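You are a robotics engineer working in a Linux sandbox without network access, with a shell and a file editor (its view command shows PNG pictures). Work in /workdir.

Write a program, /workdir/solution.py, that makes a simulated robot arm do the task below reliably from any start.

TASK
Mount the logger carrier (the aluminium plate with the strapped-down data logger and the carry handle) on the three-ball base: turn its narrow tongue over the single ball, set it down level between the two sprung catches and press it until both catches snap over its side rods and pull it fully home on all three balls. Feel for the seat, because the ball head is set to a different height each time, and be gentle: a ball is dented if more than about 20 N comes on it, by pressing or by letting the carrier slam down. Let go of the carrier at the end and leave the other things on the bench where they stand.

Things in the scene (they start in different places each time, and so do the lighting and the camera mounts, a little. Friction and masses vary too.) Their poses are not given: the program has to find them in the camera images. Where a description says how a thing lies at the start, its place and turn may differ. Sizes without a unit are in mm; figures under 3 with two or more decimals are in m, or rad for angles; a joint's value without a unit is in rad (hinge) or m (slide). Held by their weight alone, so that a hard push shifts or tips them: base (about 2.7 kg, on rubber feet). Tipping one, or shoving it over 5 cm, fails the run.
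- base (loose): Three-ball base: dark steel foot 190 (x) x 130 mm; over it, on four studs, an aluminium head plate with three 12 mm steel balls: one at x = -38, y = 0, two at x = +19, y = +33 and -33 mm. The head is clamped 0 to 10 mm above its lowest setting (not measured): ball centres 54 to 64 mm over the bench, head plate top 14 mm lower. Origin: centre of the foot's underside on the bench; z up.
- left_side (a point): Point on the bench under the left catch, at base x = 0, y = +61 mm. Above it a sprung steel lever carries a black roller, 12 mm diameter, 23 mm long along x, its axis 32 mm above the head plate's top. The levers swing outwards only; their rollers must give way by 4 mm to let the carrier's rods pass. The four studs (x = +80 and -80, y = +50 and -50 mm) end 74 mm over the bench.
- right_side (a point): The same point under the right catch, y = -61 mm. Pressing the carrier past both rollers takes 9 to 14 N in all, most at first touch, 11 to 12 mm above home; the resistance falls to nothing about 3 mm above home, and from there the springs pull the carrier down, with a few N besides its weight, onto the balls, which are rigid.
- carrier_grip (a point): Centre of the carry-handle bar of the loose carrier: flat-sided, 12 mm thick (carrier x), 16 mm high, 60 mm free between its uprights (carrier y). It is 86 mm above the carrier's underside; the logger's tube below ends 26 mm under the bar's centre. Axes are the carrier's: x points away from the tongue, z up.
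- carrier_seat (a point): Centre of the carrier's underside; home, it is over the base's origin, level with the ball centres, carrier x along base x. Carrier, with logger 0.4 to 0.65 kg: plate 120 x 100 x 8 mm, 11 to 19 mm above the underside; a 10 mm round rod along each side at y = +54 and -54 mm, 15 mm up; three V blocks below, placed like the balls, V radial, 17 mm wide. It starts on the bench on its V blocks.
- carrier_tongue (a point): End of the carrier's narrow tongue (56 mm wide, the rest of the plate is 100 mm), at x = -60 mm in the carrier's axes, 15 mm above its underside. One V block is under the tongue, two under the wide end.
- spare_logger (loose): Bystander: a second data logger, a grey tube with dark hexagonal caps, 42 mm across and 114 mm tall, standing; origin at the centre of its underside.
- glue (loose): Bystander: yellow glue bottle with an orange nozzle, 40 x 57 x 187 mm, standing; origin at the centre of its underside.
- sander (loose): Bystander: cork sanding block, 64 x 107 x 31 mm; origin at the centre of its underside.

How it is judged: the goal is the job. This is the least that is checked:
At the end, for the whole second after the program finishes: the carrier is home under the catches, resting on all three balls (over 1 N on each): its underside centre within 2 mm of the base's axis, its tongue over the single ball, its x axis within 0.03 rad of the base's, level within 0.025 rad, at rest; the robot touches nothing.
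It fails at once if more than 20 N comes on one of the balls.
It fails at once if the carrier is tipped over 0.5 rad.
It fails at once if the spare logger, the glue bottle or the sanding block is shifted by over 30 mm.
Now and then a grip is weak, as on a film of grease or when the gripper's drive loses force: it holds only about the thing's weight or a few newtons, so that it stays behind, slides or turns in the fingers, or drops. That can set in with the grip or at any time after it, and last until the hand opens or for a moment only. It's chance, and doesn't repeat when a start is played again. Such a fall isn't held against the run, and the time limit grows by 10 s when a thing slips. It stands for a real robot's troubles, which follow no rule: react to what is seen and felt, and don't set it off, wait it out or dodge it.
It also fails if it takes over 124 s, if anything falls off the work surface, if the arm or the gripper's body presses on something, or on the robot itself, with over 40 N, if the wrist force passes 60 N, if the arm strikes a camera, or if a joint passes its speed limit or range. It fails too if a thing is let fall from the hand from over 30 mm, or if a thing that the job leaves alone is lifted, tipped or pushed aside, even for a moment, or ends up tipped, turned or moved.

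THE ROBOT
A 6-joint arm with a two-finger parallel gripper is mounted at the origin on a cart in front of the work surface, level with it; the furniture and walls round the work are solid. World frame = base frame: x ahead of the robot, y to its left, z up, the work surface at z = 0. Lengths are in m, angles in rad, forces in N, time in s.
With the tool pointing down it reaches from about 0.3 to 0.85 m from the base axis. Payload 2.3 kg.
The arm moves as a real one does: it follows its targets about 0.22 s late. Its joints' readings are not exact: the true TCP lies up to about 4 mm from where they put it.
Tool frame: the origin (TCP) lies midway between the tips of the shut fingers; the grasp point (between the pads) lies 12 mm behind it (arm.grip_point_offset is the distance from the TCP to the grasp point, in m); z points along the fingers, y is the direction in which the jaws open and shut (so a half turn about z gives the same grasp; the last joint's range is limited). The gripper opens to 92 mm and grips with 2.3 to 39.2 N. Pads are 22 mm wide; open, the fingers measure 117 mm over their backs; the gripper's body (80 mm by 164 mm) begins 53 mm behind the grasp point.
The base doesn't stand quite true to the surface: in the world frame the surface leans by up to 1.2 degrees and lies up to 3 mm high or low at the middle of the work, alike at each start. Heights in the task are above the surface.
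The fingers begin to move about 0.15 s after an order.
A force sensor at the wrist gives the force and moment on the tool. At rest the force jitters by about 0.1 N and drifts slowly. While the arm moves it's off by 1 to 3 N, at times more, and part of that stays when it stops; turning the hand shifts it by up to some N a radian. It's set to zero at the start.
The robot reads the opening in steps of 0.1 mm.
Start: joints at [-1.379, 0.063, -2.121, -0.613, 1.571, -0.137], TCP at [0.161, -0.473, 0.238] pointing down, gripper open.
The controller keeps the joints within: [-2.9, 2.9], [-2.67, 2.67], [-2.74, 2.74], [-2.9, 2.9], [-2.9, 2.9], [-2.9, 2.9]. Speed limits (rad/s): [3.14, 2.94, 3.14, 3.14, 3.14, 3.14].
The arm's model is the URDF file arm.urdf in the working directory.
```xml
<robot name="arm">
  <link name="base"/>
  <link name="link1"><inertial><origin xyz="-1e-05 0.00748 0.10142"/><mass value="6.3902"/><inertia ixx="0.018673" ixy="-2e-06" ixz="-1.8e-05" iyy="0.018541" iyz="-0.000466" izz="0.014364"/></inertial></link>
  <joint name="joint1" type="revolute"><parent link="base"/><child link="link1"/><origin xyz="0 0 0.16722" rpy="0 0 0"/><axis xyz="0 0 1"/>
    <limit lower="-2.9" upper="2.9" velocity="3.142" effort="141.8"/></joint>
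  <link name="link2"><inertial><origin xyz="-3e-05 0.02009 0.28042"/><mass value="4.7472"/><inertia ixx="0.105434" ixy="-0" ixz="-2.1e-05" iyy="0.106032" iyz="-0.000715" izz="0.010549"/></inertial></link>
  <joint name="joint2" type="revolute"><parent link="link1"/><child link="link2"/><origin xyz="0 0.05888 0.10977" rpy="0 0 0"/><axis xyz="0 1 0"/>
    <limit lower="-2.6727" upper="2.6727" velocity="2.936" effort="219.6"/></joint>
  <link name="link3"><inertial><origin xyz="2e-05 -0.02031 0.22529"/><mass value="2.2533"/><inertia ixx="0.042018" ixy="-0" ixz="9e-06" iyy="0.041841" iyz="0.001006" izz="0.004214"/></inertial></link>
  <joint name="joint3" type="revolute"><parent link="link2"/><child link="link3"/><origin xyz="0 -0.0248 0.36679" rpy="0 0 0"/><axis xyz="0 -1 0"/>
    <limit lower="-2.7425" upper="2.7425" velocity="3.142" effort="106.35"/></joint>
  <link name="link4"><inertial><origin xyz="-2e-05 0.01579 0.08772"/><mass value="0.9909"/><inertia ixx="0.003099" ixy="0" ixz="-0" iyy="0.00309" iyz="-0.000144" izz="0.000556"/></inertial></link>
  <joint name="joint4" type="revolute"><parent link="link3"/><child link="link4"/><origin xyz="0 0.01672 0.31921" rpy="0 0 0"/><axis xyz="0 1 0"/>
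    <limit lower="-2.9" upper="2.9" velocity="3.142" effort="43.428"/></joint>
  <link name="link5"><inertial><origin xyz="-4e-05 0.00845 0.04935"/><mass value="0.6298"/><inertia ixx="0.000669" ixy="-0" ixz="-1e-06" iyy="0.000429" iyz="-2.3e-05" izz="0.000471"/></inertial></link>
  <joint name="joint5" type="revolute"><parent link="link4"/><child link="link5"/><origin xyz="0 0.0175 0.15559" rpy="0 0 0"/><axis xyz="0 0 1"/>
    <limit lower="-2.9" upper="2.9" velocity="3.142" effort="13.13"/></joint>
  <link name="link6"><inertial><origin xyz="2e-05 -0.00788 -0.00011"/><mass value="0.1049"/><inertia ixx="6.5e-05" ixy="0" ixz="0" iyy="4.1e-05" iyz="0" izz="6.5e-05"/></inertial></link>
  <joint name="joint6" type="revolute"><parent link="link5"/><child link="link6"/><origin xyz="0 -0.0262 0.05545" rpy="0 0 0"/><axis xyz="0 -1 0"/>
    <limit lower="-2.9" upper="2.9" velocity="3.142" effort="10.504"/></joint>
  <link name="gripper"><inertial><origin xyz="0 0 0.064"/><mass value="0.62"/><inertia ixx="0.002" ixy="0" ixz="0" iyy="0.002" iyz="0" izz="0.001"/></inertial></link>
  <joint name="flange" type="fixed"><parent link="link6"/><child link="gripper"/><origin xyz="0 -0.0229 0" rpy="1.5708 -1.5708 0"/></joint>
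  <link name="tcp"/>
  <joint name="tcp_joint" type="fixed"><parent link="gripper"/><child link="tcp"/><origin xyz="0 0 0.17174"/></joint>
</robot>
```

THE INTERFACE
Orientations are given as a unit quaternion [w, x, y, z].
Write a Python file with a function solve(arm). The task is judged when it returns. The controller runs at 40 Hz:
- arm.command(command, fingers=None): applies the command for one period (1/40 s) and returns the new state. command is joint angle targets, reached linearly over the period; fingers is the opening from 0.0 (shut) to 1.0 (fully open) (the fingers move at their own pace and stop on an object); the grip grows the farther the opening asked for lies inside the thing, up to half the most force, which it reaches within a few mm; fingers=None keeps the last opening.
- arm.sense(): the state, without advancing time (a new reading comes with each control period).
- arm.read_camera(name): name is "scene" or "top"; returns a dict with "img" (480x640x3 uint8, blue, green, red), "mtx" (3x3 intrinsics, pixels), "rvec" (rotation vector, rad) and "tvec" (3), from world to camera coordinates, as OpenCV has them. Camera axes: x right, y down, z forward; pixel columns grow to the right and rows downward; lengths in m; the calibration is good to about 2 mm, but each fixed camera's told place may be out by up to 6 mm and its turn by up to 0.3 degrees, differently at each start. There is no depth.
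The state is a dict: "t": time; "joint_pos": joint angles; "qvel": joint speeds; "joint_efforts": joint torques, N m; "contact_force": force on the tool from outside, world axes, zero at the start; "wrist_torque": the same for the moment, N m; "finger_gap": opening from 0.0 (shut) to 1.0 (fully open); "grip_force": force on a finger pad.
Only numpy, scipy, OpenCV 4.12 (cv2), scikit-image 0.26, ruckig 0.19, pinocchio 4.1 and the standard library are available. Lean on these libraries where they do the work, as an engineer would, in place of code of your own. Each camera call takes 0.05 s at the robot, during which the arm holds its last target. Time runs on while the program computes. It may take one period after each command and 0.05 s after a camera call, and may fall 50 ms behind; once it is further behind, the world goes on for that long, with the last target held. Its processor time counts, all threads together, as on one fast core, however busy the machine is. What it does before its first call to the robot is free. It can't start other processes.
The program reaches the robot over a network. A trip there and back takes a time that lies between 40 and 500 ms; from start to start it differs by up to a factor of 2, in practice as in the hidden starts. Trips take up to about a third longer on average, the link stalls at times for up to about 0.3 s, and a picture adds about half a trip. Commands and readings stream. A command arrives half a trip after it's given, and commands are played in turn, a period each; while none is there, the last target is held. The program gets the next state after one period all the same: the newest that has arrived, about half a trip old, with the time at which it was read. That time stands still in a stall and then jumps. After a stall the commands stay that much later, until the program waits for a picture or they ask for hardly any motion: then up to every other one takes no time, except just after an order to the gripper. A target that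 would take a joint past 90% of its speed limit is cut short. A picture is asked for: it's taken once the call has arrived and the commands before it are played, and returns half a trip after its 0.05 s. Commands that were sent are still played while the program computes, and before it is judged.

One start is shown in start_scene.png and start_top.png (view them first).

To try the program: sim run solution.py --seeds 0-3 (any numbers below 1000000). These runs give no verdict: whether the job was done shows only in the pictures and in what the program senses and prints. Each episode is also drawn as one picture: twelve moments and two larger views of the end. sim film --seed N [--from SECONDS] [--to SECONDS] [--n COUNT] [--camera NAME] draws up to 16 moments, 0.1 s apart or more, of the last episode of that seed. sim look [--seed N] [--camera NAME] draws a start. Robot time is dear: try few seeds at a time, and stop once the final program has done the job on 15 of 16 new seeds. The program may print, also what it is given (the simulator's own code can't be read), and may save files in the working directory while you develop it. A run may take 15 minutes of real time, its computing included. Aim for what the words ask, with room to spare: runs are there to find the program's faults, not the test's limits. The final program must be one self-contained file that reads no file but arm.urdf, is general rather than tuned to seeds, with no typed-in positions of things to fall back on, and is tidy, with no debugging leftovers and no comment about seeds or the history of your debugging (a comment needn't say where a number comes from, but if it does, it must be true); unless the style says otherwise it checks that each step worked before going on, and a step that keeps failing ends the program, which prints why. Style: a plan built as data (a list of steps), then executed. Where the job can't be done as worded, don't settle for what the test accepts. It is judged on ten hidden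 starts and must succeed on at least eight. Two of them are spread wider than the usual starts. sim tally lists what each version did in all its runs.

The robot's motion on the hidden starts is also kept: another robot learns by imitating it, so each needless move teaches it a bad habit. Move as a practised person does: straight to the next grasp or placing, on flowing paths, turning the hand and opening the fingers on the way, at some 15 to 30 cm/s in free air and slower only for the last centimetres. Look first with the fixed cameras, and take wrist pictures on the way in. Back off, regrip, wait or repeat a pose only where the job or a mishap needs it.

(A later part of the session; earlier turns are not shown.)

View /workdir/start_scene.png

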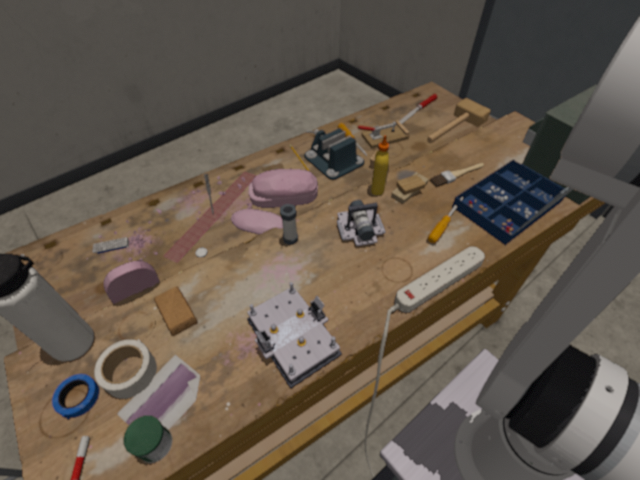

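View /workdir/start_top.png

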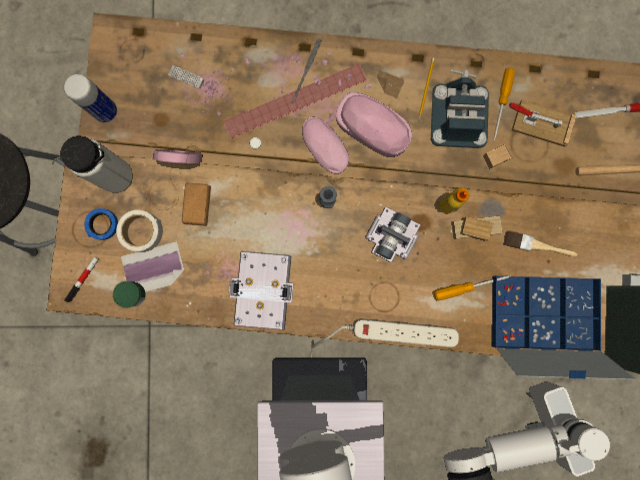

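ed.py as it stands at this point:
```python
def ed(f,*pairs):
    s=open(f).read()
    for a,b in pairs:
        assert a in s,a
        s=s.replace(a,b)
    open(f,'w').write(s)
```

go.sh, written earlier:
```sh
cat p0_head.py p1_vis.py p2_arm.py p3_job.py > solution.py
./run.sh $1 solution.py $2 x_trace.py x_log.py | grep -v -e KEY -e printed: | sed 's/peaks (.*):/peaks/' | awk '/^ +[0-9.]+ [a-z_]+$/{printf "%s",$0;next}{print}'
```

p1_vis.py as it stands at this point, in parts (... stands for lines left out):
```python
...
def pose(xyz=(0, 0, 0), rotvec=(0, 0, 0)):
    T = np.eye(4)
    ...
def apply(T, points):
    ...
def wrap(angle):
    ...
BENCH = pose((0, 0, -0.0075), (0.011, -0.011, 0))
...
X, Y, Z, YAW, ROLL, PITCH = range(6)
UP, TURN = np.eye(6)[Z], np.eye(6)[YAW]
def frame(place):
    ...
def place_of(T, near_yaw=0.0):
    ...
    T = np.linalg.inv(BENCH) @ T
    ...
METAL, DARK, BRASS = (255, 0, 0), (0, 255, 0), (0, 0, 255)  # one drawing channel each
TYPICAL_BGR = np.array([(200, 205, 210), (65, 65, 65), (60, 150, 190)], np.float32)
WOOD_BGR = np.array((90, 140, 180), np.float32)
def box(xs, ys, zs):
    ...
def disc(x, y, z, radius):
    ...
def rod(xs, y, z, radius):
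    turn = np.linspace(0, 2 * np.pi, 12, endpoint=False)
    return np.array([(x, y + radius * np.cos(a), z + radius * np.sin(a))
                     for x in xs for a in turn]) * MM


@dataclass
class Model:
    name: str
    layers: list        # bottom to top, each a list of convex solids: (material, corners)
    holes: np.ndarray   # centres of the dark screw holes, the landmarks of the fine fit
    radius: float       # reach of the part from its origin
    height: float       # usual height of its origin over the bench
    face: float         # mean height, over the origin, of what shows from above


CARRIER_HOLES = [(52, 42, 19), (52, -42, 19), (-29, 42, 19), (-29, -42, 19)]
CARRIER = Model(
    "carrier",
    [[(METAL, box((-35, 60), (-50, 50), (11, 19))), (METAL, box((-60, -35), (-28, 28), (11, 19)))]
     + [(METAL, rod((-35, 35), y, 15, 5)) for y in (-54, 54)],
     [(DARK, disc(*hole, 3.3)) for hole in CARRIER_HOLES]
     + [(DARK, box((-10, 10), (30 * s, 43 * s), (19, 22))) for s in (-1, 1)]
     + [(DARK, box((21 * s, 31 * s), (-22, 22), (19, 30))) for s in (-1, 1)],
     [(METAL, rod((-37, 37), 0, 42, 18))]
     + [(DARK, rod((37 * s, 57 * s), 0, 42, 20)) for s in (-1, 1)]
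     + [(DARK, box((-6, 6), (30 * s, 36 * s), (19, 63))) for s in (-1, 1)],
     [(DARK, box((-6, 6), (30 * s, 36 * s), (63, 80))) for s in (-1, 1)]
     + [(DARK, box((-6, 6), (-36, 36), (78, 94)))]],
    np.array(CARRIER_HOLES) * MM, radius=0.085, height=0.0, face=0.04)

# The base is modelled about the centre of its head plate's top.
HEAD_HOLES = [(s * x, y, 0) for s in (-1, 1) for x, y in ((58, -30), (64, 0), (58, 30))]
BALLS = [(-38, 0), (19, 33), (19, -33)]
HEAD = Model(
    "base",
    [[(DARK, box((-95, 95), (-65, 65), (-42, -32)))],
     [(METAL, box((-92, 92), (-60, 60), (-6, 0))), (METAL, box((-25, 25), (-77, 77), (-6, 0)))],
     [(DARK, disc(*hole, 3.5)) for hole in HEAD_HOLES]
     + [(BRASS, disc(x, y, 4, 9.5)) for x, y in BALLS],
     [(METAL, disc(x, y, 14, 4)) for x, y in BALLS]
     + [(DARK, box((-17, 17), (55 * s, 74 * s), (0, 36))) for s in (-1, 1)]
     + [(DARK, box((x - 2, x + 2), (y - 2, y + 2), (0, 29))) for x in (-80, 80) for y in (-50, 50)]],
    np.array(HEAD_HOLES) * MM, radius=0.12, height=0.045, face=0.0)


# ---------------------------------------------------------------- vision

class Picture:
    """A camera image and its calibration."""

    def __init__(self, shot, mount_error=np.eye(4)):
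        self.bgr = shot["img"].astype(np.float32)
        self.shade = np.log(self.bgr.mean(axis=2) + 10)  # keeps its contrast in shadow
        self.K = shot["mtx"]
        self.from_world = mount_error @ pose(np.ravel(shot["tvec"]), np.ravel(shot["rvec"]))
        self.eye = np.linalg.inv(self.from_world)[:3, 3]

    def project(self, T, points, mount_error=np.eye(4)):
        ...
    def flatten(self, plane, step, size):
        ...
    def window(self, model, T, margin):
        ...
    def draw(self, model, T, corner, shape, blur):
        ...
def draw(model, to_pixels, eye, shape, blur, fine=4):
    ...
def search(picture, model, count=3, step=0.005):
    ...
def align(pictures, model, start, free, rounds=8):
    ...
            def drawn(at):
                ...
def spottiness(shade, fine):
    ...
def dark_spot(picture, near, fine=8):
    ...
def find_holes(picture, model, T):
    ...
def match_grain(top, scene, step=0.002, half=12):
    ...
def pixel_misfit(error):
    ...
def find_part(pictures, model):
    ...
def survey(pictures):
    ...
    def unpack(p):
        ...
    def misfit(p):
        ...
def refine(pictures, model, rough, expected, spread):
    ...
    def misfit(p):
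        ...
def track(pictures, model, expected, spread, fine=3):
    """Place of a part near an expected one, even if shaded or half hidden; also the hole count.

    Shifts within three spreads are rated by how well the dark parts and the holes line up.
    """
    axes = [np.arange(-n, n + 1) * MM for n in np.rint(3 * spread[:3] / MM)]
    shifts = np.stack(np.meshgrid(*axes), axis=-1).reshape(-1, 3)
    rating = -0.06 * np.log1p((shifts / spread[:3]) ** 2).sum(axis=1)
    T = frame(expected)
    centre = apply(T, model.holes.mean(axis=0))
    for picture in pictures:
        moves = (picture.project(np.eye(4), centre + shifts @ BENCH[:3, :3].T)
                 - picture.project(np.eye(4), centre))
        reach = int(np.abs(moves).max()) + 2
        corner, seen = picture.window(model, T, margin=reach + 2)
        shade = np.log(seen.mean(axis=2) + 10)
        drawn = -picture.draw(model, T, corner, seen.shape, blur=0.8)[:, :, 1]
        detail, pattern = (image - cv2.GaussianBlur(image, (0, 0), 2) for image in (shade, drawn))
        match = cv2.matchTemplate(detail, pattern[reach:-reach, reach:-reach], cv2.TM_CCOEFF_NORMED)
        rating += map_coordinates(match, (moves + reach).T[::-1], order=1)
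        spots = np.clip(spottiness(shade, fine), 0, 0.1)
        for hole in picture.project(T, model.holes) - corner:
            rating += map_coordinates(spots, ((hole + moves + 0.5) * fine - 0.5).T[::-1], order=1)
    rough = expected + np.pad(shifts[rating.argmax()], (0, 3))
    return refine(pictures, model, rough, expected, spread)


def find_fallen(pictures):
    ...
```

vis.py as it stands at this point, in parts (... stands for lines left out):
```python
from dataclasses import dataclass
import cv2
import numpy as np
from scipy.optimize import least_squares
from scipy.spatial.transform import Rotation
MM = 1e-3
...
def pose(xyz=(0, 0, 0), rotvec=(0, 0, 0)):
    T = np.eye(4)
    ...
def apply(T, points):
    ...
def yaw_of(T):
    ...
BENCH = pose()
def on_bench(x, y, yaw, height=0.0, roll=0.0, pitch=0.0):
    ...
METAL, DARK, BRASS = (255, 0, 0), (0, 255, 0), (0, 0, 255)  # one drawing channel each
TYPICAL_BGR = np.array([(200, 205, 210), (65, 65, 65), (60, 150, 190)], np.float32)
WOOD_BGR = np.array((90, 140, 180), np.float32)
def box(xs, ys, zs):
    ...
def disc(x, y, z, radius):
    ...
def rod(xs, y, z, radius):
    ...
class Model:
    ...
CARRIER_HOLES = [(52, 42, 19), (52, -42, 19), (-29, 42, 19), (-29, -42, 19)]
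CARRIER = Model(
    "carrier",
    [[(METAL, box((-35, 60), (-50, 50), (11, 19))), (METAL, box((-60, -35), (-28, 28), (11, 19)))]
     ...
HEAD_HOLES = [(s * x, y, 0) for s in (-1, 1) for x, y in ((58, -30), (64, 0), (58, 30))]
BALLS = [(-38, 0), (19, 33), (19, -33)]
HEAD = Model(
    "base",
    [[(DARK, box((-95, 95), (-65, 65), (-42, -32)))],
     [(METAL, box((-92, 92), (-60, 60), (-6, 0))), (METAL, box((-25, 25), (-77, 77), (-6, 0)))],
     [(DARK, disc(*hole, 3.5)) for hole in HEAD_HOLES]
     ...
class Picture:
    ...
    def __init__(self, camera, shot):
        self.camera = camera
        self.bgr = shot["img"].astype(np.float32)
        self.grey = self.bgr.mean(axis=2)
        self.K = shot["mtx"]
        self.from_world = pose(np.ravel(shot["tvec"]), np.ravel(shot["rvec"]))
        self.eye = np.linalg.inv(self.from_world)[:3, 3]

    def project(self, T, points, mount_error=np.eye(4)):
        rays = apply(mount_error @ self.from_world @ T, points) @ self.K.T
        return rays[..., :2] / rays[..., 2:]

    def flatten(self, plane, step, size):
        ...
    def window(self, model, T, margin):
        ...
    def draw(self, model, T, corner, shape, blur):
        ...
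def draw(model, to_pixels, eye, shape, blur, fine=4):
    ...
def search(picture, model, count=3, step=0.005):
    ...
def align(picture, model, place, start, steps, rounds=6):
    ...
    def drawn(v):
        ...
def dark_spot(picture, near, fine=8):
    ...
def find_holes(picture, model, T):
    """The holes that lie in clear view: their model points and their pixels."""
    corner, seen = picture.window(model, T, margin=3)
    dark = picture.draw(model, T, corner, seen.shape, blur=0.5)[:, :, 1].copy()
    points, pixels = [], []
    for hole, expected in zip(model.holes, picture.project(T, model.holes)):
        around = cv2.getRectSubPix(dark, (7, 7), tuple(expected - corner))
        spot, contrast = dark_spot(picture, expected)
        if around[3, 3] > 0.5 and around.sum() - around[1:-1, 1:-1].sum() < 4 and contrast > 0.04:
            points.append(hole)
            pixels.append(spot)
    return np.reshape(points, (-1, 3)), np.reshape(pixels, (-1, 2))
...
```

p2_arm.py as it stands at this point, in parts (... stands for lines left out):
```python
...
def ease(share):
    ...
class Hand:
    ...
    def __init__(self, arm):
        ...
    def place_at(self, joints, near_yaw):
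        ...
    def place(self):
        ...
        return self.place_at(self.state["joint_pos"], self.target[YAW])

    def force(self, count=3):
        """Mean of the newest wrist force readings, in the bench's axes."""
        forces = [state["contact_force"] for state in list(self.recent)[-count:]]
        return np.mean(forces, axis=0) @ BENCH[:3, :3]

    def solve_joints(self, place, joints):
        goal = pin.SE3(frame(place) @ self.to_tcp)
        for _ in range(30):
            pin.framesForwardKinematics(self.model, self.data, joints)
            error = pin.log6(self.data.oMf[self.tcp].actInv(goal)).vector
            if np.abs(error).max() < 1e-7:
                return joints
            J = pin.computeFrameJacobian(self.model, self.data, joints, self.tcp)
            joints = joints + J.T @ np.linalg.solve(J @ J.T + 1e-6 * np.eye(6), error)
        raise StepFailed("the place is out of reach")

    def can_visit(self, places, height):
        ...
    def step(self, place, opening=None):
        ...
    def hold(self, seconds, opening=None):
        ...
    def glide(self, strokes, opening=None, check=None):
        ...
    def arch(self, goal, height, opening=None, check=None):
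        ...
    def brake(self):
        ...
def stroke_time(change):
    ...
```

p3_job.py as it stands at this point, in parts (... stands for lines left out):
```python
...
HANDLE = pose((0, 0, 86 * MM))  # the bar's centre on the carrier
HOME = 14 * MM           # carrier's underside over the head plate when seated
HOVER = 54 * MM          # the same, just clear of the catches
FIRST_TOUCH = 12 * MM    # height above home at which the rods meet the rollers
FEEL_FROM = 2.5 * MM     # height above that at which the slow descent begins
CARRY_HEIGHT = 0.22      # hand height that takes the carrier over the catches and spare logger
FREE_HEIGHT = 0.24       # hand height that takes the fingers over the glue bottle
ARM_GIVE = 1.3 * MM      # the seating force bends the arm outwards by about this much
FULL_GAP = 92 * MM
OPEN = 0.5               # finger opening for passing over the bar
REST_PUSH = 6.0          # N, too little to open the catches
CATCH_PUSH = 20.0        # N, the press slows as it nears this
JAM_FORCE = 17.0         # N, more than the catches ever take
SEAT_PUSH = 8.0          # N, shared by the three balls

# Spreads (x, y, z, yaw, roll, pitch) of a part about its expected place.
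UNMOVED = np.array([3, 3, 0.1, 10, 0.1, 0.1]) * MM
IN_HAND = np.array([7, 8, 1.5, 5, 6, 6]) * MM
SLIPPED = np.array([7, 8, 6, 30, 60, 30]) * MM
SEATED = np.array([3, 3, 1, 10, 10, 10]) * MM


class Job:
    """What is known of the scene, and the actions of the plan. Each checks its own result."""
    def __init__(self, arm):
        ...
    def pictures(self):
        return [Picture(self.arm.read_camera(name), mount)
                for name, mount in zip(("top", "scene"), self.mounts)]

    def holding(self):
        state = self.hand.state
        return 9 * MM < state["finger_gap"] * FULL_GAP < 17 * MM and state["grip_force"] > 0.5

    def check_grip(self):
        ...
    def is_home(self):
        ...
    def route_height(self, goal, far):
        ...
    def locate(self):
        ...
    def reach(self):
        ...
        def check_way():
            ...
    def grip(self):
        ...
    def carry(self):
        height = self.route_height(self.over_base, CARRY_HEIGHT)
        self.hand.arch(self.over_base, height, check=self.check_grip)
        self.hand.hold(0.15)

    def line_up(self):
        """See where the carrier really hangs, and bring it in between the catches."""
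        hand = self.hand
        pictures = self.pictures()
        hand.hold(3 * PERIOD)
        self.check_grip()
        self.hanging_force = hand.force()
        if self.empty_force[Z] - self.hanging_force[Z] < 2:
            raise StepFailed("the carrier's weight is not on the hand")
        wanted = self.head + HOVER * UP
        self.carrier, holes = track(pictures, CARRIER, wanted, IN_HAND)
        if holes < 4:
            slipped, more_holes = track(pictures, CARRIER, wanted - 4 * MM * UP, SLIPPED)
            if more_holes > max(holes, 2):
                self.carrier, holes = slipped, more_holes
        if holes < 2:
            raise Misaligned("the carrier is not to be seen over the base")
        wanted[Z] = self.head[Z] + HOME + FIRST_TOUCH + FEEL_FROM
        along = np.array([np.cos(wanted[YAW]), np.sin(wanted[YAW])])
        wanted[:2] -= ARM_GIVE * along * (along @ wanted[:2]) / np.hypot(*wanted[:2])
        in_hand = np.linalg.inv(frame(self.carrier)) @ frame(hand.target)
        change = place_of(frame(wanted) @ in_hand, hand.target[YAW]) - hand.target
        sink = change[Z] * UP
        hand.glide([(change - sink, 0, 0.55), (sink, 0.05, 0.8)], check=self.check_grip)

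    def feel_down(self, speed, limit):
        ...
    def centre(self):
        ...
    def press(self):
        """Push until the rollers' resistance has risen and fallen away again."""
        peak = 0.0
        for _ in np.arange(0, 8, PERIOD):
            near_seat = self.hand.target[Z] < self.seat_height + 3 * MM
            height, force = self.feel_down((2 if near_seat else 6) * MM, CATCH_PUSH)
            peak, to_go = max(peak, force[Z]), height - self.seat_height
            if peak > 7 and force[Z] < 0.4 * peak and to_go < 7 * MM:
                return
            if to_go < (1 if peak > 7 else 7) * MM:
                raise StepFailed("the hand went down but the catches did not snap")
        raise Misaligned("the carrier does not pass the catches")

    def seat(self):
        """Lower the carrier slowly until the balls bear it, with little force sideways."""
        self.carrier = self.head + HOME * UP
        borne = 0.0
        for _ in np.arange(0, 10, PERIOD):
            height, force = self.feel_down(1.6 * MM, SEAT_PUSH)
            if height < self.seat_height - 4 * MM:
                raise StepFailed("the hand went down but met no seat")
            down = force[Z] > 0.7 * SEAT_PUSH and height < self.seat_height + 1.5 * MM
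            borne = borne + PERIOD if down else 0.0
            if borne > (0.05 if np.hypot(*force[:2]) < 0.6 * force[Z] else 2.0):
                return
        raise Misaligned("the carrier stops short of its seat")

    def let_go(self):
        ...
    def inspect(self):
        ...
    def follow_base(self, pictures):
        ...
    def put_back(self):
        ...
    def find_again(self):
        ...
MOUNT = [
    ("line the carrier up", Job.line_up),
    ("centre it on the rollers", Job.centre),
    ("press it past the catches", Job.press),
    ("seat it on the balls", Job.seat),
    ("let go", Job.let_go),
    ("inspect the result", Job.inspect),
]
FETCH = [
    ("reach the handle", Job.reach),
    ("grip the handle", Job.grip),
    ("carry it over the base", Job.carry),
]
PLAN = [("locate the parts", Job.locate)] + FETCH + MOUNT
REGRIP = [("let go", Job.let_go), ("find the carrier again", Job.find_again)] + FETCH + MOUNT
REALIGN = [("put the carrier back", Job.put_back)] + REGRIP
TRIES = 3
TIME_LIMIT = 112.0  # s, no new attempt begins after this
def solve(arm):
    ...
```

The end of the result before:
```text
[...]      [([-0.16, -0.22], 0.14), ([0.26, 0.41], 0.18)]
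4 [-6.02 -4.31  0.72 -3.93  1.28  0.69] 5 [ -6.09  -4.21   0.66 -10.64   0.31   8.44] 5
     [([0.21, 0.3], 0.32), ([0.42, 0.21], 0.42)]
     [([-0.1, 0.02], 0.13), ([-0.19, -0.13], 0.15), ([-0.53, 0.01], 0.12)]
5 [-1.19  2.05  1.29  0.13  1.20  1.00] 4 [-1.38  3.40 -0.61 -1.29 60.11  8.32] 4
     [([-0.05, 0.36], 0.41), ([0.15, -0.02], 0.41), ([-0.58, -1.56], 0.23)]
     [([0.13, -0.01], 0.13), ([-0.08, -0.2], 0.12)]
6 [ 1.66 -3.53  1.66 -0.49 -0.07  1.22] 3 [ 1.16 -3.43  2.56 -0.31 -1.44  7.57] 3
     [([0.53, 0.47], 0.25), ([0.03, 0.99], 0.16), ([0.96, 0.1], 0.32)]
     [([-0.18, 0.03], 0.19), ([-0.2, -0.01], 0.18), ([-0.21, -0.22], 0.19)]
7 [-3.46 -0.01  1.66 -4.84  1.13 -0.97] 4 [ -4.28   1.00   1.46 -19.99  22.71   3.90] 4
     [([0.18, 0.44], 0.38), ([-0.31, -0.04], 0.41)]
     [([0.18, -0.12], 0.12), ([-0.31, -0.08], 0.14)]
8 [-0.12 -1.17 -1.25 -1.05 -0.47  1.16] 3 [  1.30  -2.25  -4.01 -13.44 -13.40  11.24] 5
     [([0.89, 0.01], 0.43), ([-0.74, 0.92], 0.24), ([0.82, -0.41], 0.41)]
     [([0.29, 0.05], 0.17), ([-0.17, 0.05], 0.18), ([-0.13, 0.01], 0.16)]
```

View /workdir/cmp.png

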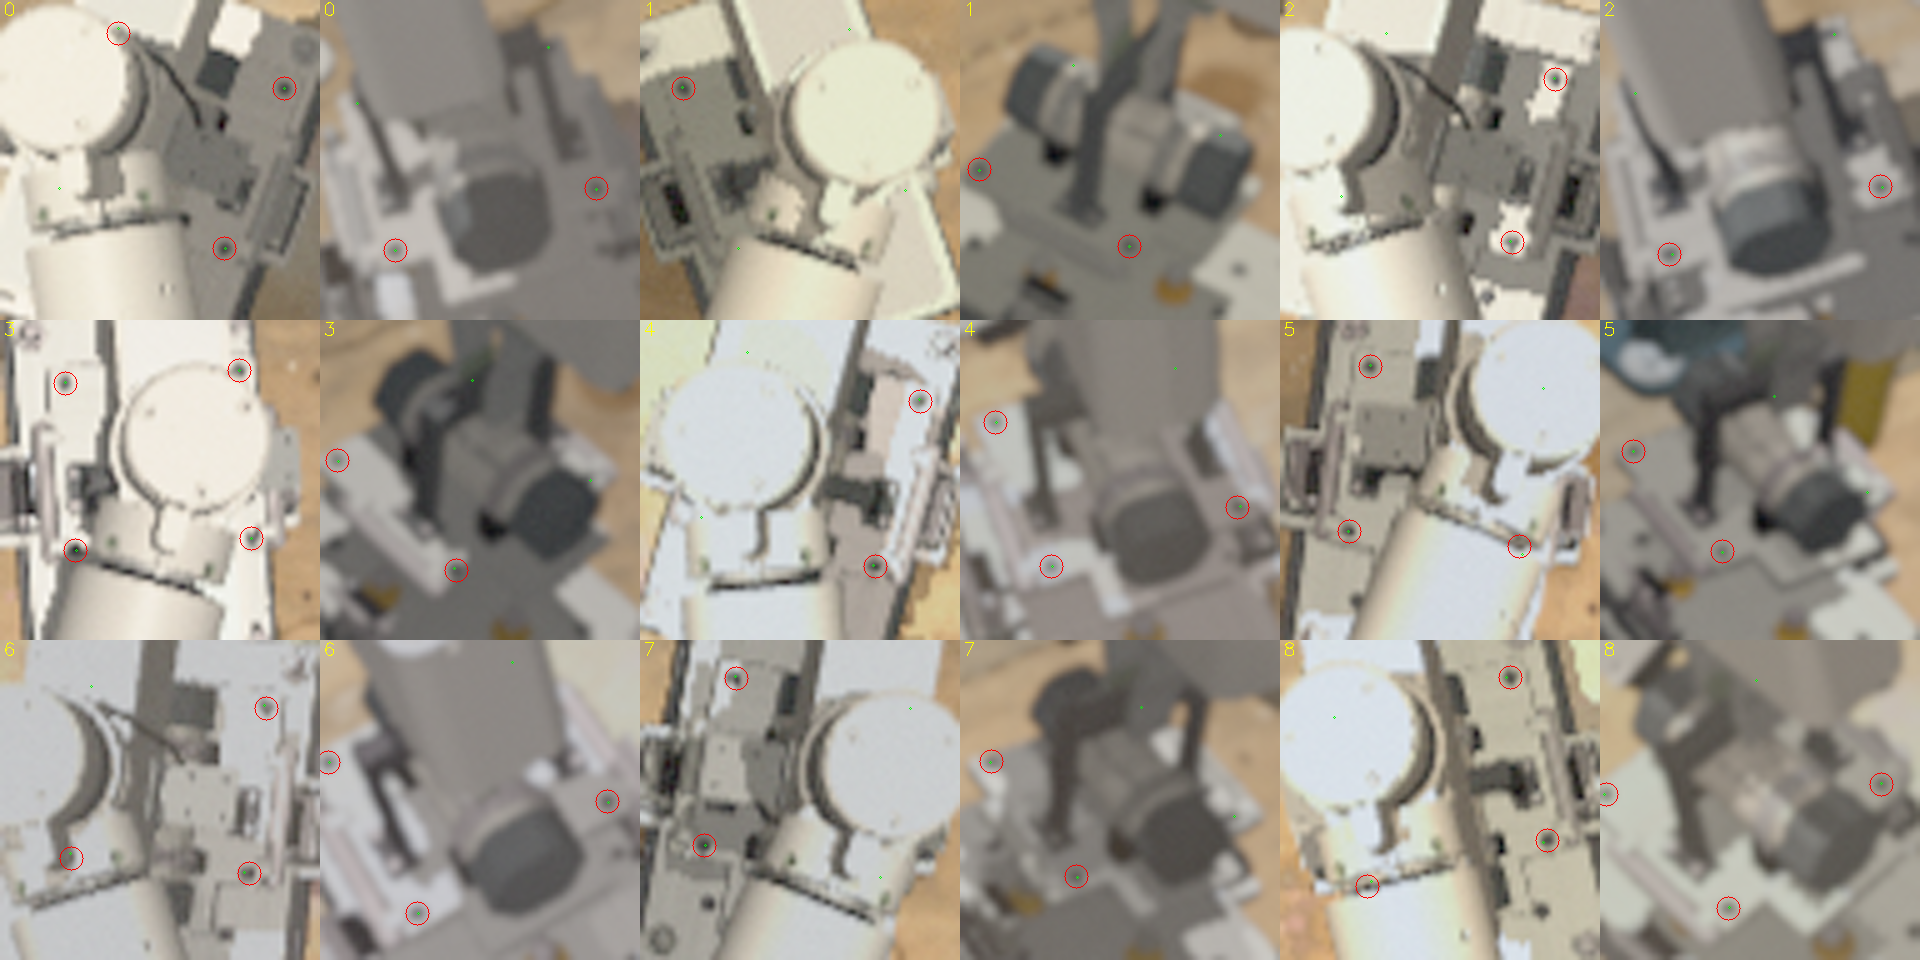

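```bash
cd /workdir; python3 - <<'E'
from ed import ed
ed('p1_vis.py',('def __init__(self, shot, mount_error=np.eye(4)):','def __init__(self, shot, mount_error=np.eye(4), in_front=()):'),
('"""A camera image and its calibration."""','"""A camera image, its calibration, and the pixels hidden by convex solids in front."""'),
('''self.from_world)[:3, 3]
''','''self.from_world)[:3, 3]
        self.hidden = [cv2.convexHull(self.project(np.eye(4), corners).astype(np.float32))
                       for corners in in_front]

    def shows(self, pixel):
        return all(cv2.pointPolygonTest(hull, tuple(pixel), False) < 0 for hull in self.hidden)
'''),
('''        if around[3, 3] > 0.5 and around.sum() - around[1:-1, 1:-1].sum() < 4 and contrast > 0.04:
''','''        stands_alone = around[3, 3] > 0.5 and around.sum() - around[1:-1, 1:-1].sum() < 4
        if stands_alone and picture.shows(expected) and contrast > 0.05:
'''),
('''        for hole in picture.project(T, model.holes) - corner:
            rating += map_coordinates(spots, ((hole + moves + 0.5) * fine - 0.5).T[::-1], order=1)
''','''        for hull in picture.hidden:
            cv2.fillConvexPoly(spots, ((hull - corner + 0.5) * fine).astype(np.int32), 0)
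        for hole in picture.project(T, model.holes) - corner:
            rating += map_coordinates(spots, ((hole + moves + 0.5) * fine - 0.5).T[::-1], order=1)
'''),('/ 0.25','/ 0.3'))
ed('p2_arm.py',('''    def solve_joints''','''    def bulk(self):
        """Corner points of convex solids round the gripper's body, the wrist and the forearm."""
        pin.framesForwardKinematics(self.model, self.data, self.joints)
        body = box((-82, 82), (-27, 27), (53, 115))
        wrist = np.vstack([disc(0, 0, height, 35) for height in (60, 240)])
        forearm = np.vstack([self.data.oMi[joint].translation + disc(0, 0, height, 34)
                             for joint in (4, 6) for height in (-20, 20)])
        forearm[:, Z] += (self.data.oMi[4].translation[Z] - forearm[:, Z].mean())
        return [apply(frame(self.target), body), apply(frame(self.target), wrist), forearm]

    def solve_joints'''))
ed('p2_arm.py',('''        forearm = np.vstack([self.data.oMi[joint].translation + disc(0, 0, height, 34)
                             for joint in (4, 6) for height in (-20, 20)])
        forearm[:, Z] += (self.data.oMi[4].translation[Z] - forearm[:, Z].mean())
''','''        forearm = np.vstack([self.data.oMi[joint].translation + disc(0, 0, height, 34)
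                             for joint in (4, 5, 6) for height in (-15, 15)])
'''))
ed('p3_job.py',('read_camera(name), mount)','read_camera(name), mount, self.hand.bulk())'),('hold(0.15)','hold(0.45)  # the arm trails its target, and must be still for the pictures'),('[7, 8, 1.5, 5, 6, 6]','[7, 8, 1.5, 7, 8, 8]'),
('''        if holes < 4:
            slipped, more_holes = track(pictures, CARRIER, wanted - 4 * MM * UP, SLIPPED)
            if more_holes > max(holes, 2):
                self.carrier, holes = slipped, more_holes
''','''        if holes < 4:
            slipped, more_holes = track(pictures, CARRIER, wanted - 4 * MM * UP, SLIPPED)
            if more_holes > max(holes, 2):
                self.carrier, holes = slipped, more_holes
'''))
E
rm plot.png; bash go.sh 8 | tee o.txt; grep -q mounted o.txt && bash go.sh 6-7 x_aim.py;  python3 plot.py centre b 8 6 7
```

View /workdir/plot.png

```text
seed 8: ran (23.86 s, 1.0 s of it while the program computed)
  peaks {'wrist_N': 9.25, 'joint_speed': 0.61}
    0.00 locate    2.46 reach [533.1 196.8  45.2 202.4   0.    0. ] [ 483.5 -204.     0.  -938.1    0.     0. ]
    5.14 grip    6.22 carry    9.39 line_up       track carrier 0.0015 [ 2.8 -2.3  0.   1.4 -1.6  1.1] 5
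    11.97 centre    14.42 press    16.01 seat       seat: touch-based -1.0 felt -0.9 [2.3 0.5 7.1] w [ 0.2 -0.2  4.7]
    18.97 let_go    20.64 inspect       track carrier 0.001 [-0.2  0.1 -0.2 -0.8 -2.4  1.6] 5
    The carrier is mounted.
seed 8 drawn, picture: /workdir/pics/film_28_8.png
1 run
seed 6: ran (27.88 s, 0.85 s of it while the program computed)
  peaks {'wrist_N': 8.98, 'joint_speed': 0.26}
    0.00 locate    2.08 reach [506.3 252.2  42.7 -85.8   0.    0. ] [  559.3  -134.9     0.  -1345.9     0.      0. ]
    5.18 grip    6.23 carry    9.32 line_up       INJECT [ 3. -3.  0.  0.  0.  0.]
       track carrier 0.0015 [ 6.1 -6.8  0.1  0.6 -1.8  1. ] 5
    11.73 centre    18.77 press    20.55 seat       seat: touch-based -1.9 felt -0.5 [ 3.7 -3.4  8.5] w [1.5 1.5 4.4]
    23.25 let_go    24.88 inspect       track carrier 0.001 [-1.   0.2 -0.2  4.8  2.6 -4.7] 5
    The carrier is mounted.
seed 7: ran (27.75 s, 0.8 s of it while the program computed)
  peaks {'wrist_N': 11.57, 'joint_speed': 0.38}
    0.00 locate    1.70 reach [ 502.7 -138.6   46.  -192.2    0.     0. ] [ 527.   300.8    0.  1422.8    0.     0. ]
    6.20 grip    7.13 carry    10.43 line_up       INJECT [-3.  3. -0. -0. -0. -0.]
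       track carrier 0.0015 [-5.3  2.   0.1 -3.6  0.2 -0.7] 4
    12.39 centre    15.76 press    17.57 seat       seat: touch-based -0.6 felt 0.1 [-3.8  1.   8.5] w [0.2 0.5 5.5]
    23.73 let_go    25.22 inspect       track carrier 0.001 [-0.  -0.2 -0.1  0.1 -0.5  3.1] 4
    The carrier is mounted.
seed 6 drawn, picture: /workdir/pics/film_30_6.png
seed 7 drawn, picture: /workdir/pics/film_30_7.png
2 run
```

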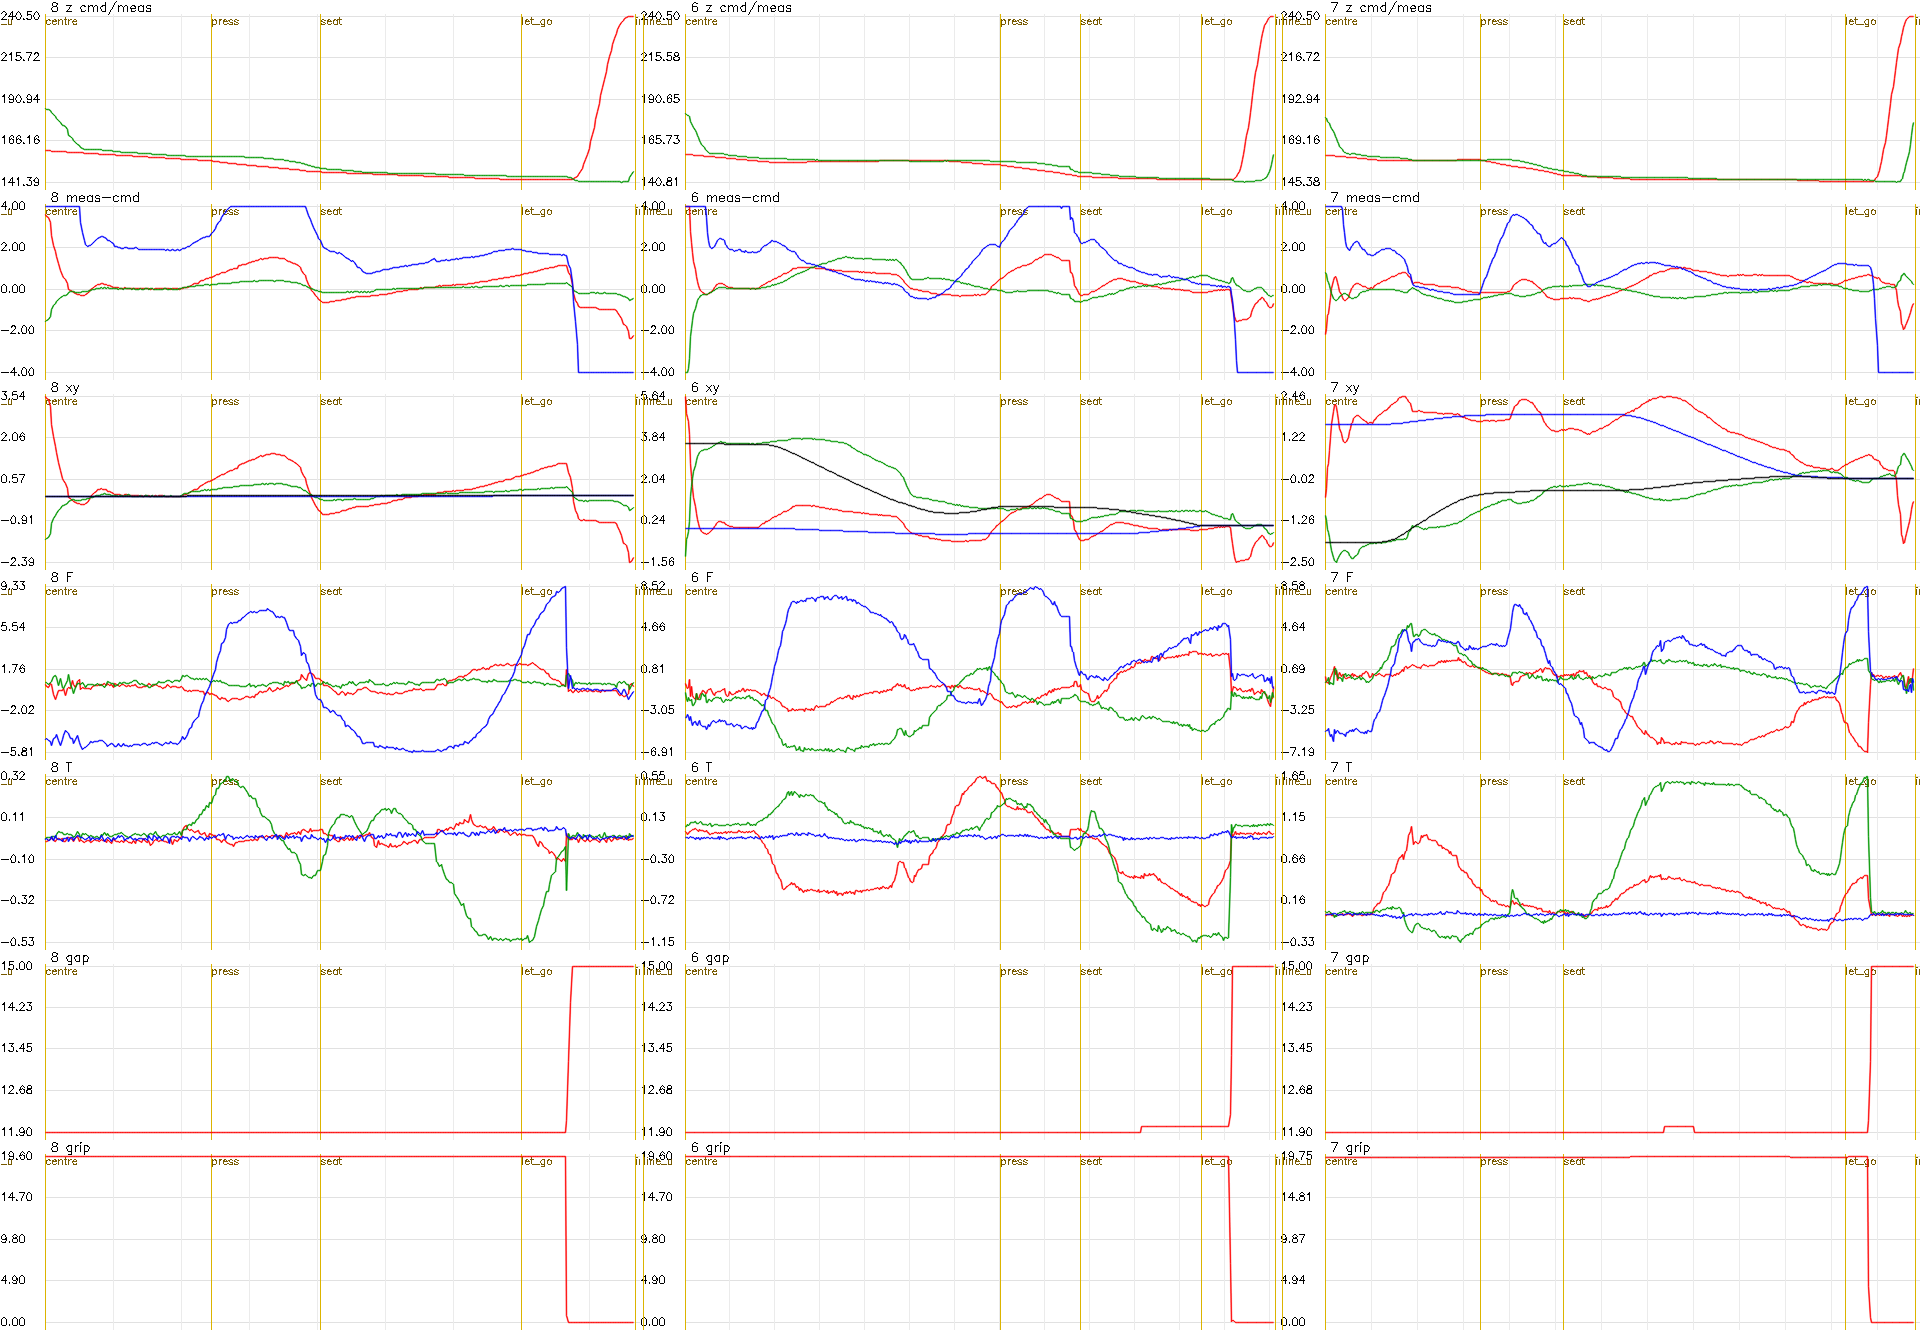

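```bash
cd /workdir; python3 - <<'E'
from ed import ed
ed('p3_job.py',('ARM_GIVE = 1.3','ARM_GIVE = 0.9'),('0.4 * peak','0.5 * peak'))
E
cat > weak.sh <<'E'
# weak.sh seed step ticks gap_mm [duration_ticks]
cat > x_weak.py <<P

_st=Hand.step;_w={'n':None,'done':False}
def _step(h,place,opening=None):
    if not _w['done']:
        if _w['n'] is None and h.arm.notes[-1][1]=='$2': _w['n']=0
        if _w['n'] is not None:
            _w['n']+=1
            if h.arm.notes[-1][1]=='let_go': _w['done']=True
            elif _w['n']>$3+${5:-9999}: _w['done']=True;opening=0.
            elif _w['n']>$3: opening=max(opening or 0,$4/92)
    _st(h,place,opening)
Hand.step=_step
P
bash go.sh $1 x_weak.py
E
bash weak.sh 9 grip 0 11.8; bash weak.sh 10 press 0 11.8; python3 plot.py grip find_again 9 10
```

View /workdir/plot.png

```text
seed 9: ran (25.39 s, 0.87 s of it while the program computed)
  peaks {'wrist_N': 11.26, 'joint_speed': 0.31}
    0.00 locate    2.18 reach [ 566.  -140.2   45.6  194.9    0.     0. ] [657.2 202.9   0.  957.8   0.    0. ]
    6.62 grip    7.74 carry    10.69 line_up       track carrier 0.0015 [-2.7 -0.8 -0.9  1.1 -1.1 -0.3] 3
       track carrier 0.006 [ -1.   -1.6   1.1  15.5   5.7 -11.2] 3
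    13.21 centre    15.54 press    17.02 seat       seat: touch-based 0.2 felt 0.1 [-1.1  1.   7.3] w [0.2 0.3 6.2]
    20.59 let_go    22.24 inspect       track carrier 0.001 [ 0.3  0.2 -0.1  3.8 -0.5  0.7] 3
    The carrier is mounted.
seed 9 drawn, picture: /workdir/pics/film_31_9.png
1 run
seed 10: ran (22.97 s, 0.86 s of it while the program computed)
  peaks {'wrist_N': 10.07, 'joint_speed': 0.32}
    0.00 locate    1.97 reach [ 499.8 -130.5   49.8   74.4    0.     0. ] [530.5  62.1   0.  291.1   0.    0. ]
    5.61 grip    6.64 carry    9.14 line_up       track carrier 0.0015 [-1.6 -0.8 -0.4 -1.1 -0.4  0.2] 4
    11.41 centre    13.74 press    15.43 seat       seat: touch-based -0.4 felt -0.3 [1.3 0.9 6.9] w [ 0.2 -0.1  5.3]
    18.57 let_go    20.11 inspect       track carrier 0.001 [-0.3 -0.2 -0.3 -3.  -1.4  2.4] 4
    The carrier is mounted.
seed 10 drawn, picture: /workdir/pics/film_32_10.png
1 run
```

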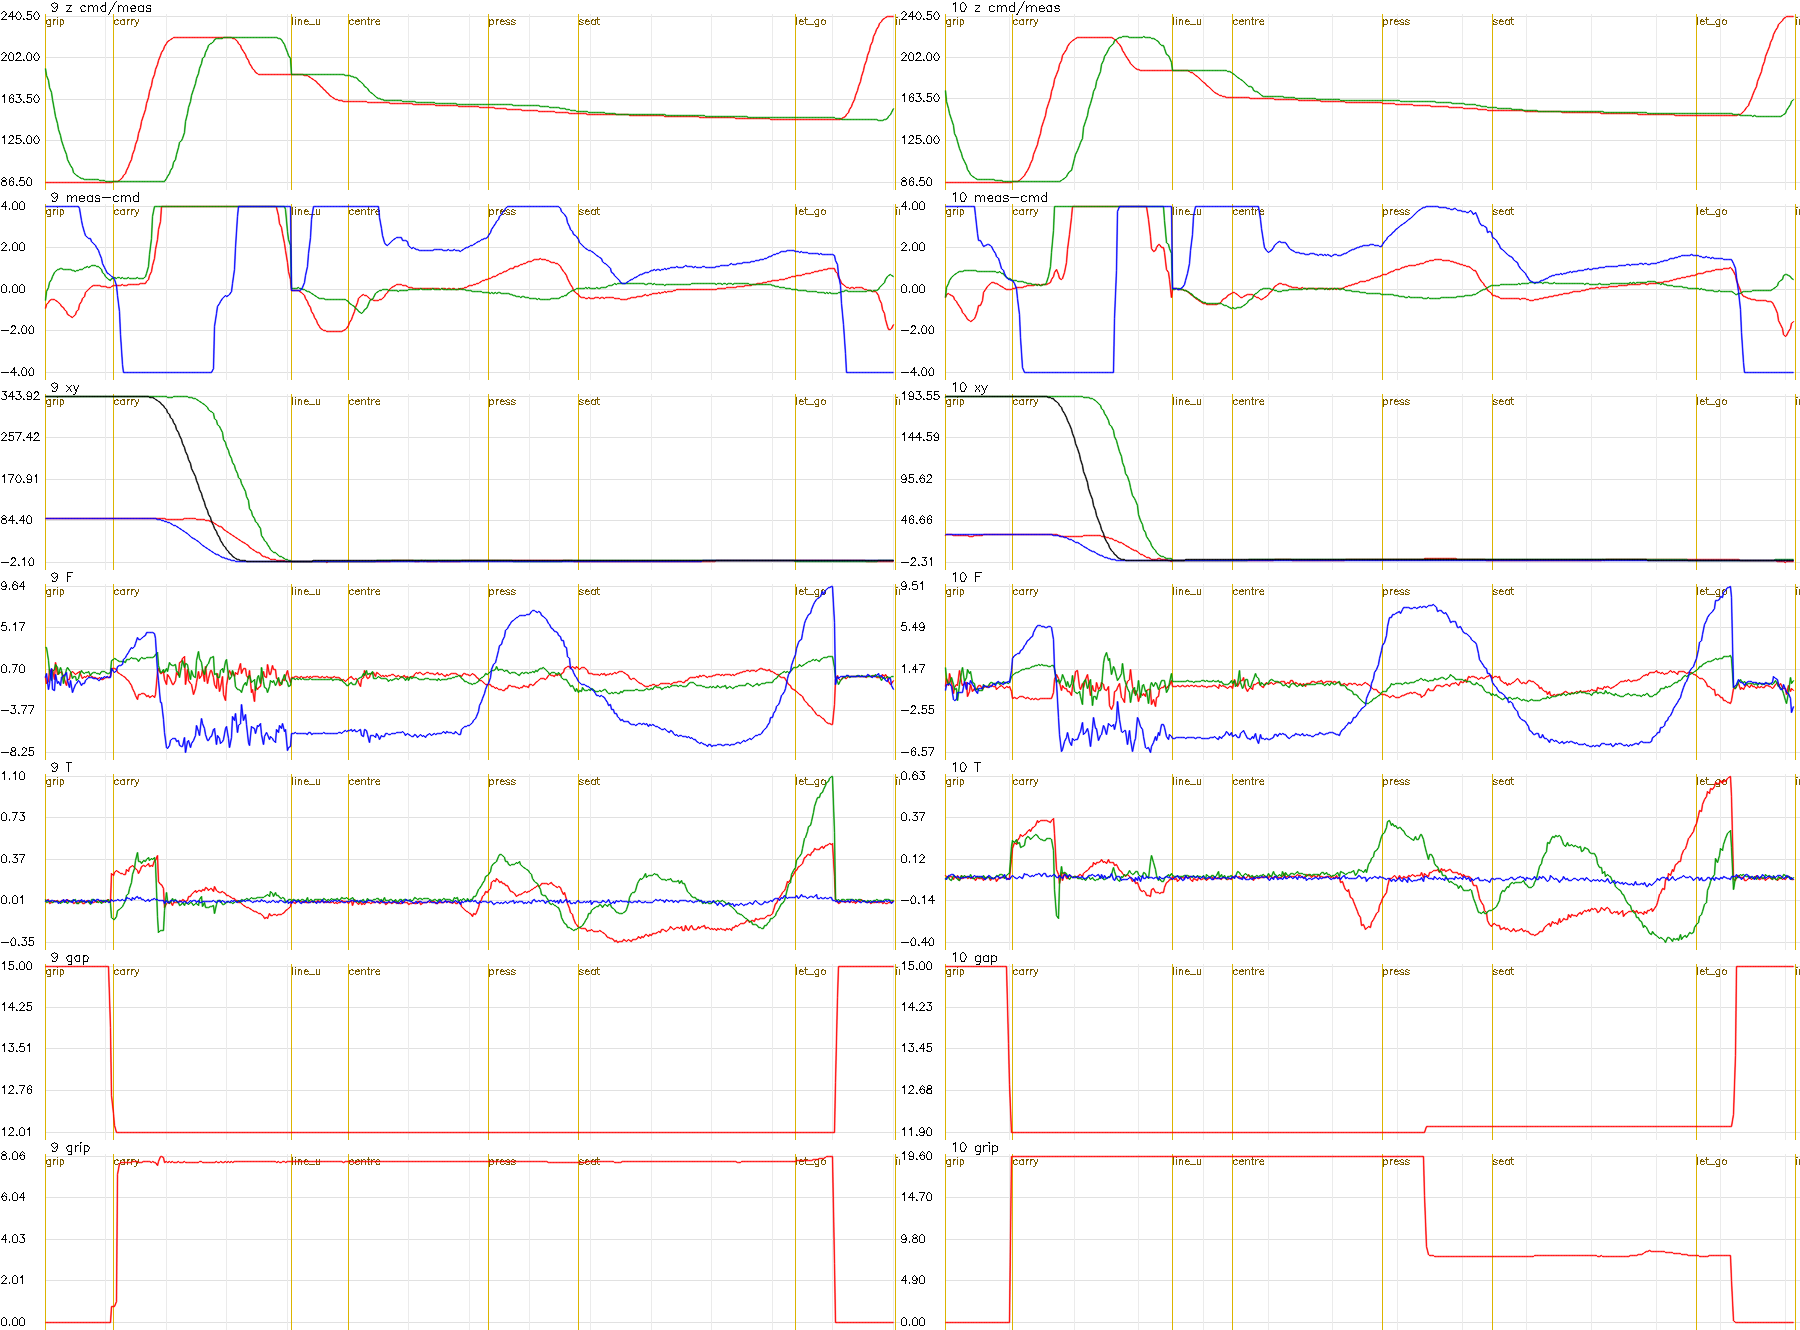

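```bash
cd /workdir; python3 - <<'E'
from ed import ed
ed('p3_job.py',('0.7 * SEAT_PUSH','0.6 * SEAT_PUSH'),('state["grip_force"] > 0.5','state["grip_force"] > 1.5'))
E
bash weak.sh 11 carry 0 13; bash weak.sh 10 press 0 12.6; bash weak.sh 9 carry 45 14;  bash weak.sh 4 line_up 0 14
```

```text
seed 11: ran (61.35 s, 0.94 s of it while the program computed)
  peaks {'wrist_N': 15.81, 'joint_speed': 0.68}
    0.00 locate    2.18 reach [ 574.6  216.8   46.6 -329.4    0.     0. ] [ 587.3 -207.5    0.  2773.2    0.     0. ]
    5.22 grip    6.29 carry    9.73 line_up    Could not line the carrier up: the carrier's weight is not on the hand.
    11.31 let_go    12.33 find_again       track carrier 0.006 [ -5.3   2.9   1.7   5.2 -34.9  30.7] 7
       track base 0.0001 [-0.1 -0.   0.  -0.7  0.   0. ] 8
    13.86 reach [ 574.5  216.8   46.6 -330.1    0.     0. ] [ 582.  -204.7    1.7 2778.5  -34.9   30.7]
    16.54 grip    17.62 carry    22.12 line_up       track carrier 0.0015 [-5.6 -9.2 -1.3 -2.9  3.1 -0.9] 4
    24.52 centre    27.38 press    Could not press it past the catches: the carrier is jammed.
    28.73 put_back    36.75 let_go    38.62 find_again       track carrier 0.006 [ -6.   -1.1  -0.7   5.7 -22.6 -14.3] 5
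       track base 0.0001 [0.  0.  0.  0.2 0.  0. ] 12
    40.13 reach [ 574.6  216.8   46.6 -330.     0.     0. ] [ 581.4 -208.7   -0.7 2778.9  -22.6  -14.3]
    41.48 grip    42.53 carry    47.06 line_up       track carrier 0.0015 [-7.2 -8.7  1.  -1.9  0.5  1. ] 4
    49.48 centre    52.06 press    53.71 seat       seat: touch-based -2.1 felt -1.2 [-0.2 -1.4  5.8] w [0.7 0.8 5.1]
    56.76 let_go    58.35 inspect       track carrier 0.001 [ 0.1  0.3 -0.1  2.1 -1.4  0.1] 4
    The carrier is mounted.
seed 11 drawn, picture: /workdir/pics/film_33_11.png
1 run
seed 10: ran (21.68 s, 0.88 s of it while the program computed)
  peaks {'wrist_N': 7.31, 'joint_speed': 0.32}
    0.00 locate    1.98 reach [ 499.8 -130.5   49.8   74.4    0.     0. ] [530.5  62.1   0.  291.1   0.    0. ]
    5.62 grip    6.68 carry    9.16 line_up       track carrier 0.0015 [-1.6 -0.9 -0.4 -0.7 -0.5  0.4] 4
    11.40 centre    13.79 press    15.23 seat       seat: touch-based -0.4 felt 1.0 [ 0.4 -0.3  5.2] w [ 0.3 -0.3  5.2]
    17.58 let_go    18.82 inspect       track carrier 0.001 [ 0.4 -1.6  0.8  0.4  3.6 -0.7] 2
    The carrier is mounted.
seed 10 drawn, picture: /workdir/pics/film_34_10.png
1 run
seed 9: ran (43.28 s, 2.15 s of it while the program computed)
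  peaks {'wrist_N': 11.33, 'joint_speed': 0.31}
    0.00 locate    2.27 reach [ 566.  -140.2   45.6  194.9    0.     0. ] [657.2 202.9   0.  957.8   0.    0. ]
    6.70 grip    7.83 carry    10.78 line_up    Could not line the carrier up: the carrier's weight is not on the hand.
    12.45 let_go    13.51 find_again       track carrier 0.006 [-0.3 11.6  0.8 -8.3 -4.2  3. ] 1
       track base 0.0001 [-0.  -0.   0.   0.3 -0.  -0. ] 12
    20.67 reach [ 566.  -140.2   45.6  195.2   -0.    -0. ] [613.   99.4   1.2 721.4   1.2 -12.9]
    24.64 grip    25.70 carry    28.37 line_up       track carrier 0.0015 [-3.2 -1.3 -1.3  1.4 -1.5  0.8] 3
       track carrier 0.006 [-1.5 -2.2  0.6 16.2  4.3 -6.6] 3
    30.89 centre    33.37 press    35.08 seat       seat: touch-based 0.7 felt 1.2 [-1.   0.4  6.4] w [0.3 0.2 6.1]
    38.49 let_go    40.09 inspect       track carrier 0.001 [ 0.3  0.5 -0.2 -0.1 -0.8  1. ] 3
    The carrier is mounted.
seed 9 drawn, picture: /workdir/pics/film_35_9.png
1 run
seed 4: ran (59.98 s, 2.17 s of it while the program computed)
  peaks {'wrist_N': 21.14, 'joint_speed': 0.66}
    0.00 locate    2.20 reach [ 524.2  106.5   45.9 -293.7    0.     0. ] [ 534.1 -181.5    0.  2423.9    0.     0. ]
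    5.10 grip    6.30 carry    10.40 line_up       track carrier 0.0015 [-4.7 -4.7 -1.1  0.8 -0.9  0.3] 5
    12.75 centre    12.78 press    Could not press it past the catches: the hand went down but the catches did not snap.
    12.95 let_go    14.15 find_again       track carrier 0.006 [-5.6 -6.9  1.1 39.6  4.4 -0.8] 3
       track base 0.0001 [ 0.5 -0.1  0.   2.6 -0.   0. ] 6
    21.62 reach [ 524.7  106.4   45.9 -291.    -0.     0. ] [ 516.4   96.    65.8 -241.9 -167.9   43.5]
    25.35 grip    26.38 carry    27.55 line_up       track carrier 0.0015 [-3.   3.8  0.2 -3.6  4.  -0.6] 4
    29.89 centre    32.68 press    Could not press it past the catches: the carrier is jammed.
    33.62 put_back    41.88 let_go    43.83 find_again       track carrier 0.006 [ -8.4  -4.1   2.   12.7 -22.   20.2] 5
       track base 0.0001 [-0.5  0.1  0.  -2.9 -0.   0. ] 12
    45.41 reach [ 524.2  106.5   45.9 -293.9   -0.     0. ] [ 525.6 -185.6    2.  2436.6  -22.    20.2]
    46.75 grip    47.81 carry    51.89 line_up       track carrier 0.0015 [-4.4 -4.8 -1.6 -1.6  1.7 -1.9] 5
    54.19 centre    56.60 press    Could not press it past the catches: the carrier is jammed.
    Giving up: out of tries or time.
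seed 4 drawn, picture: /workdir/pics/film_36_4.png
1 run
```

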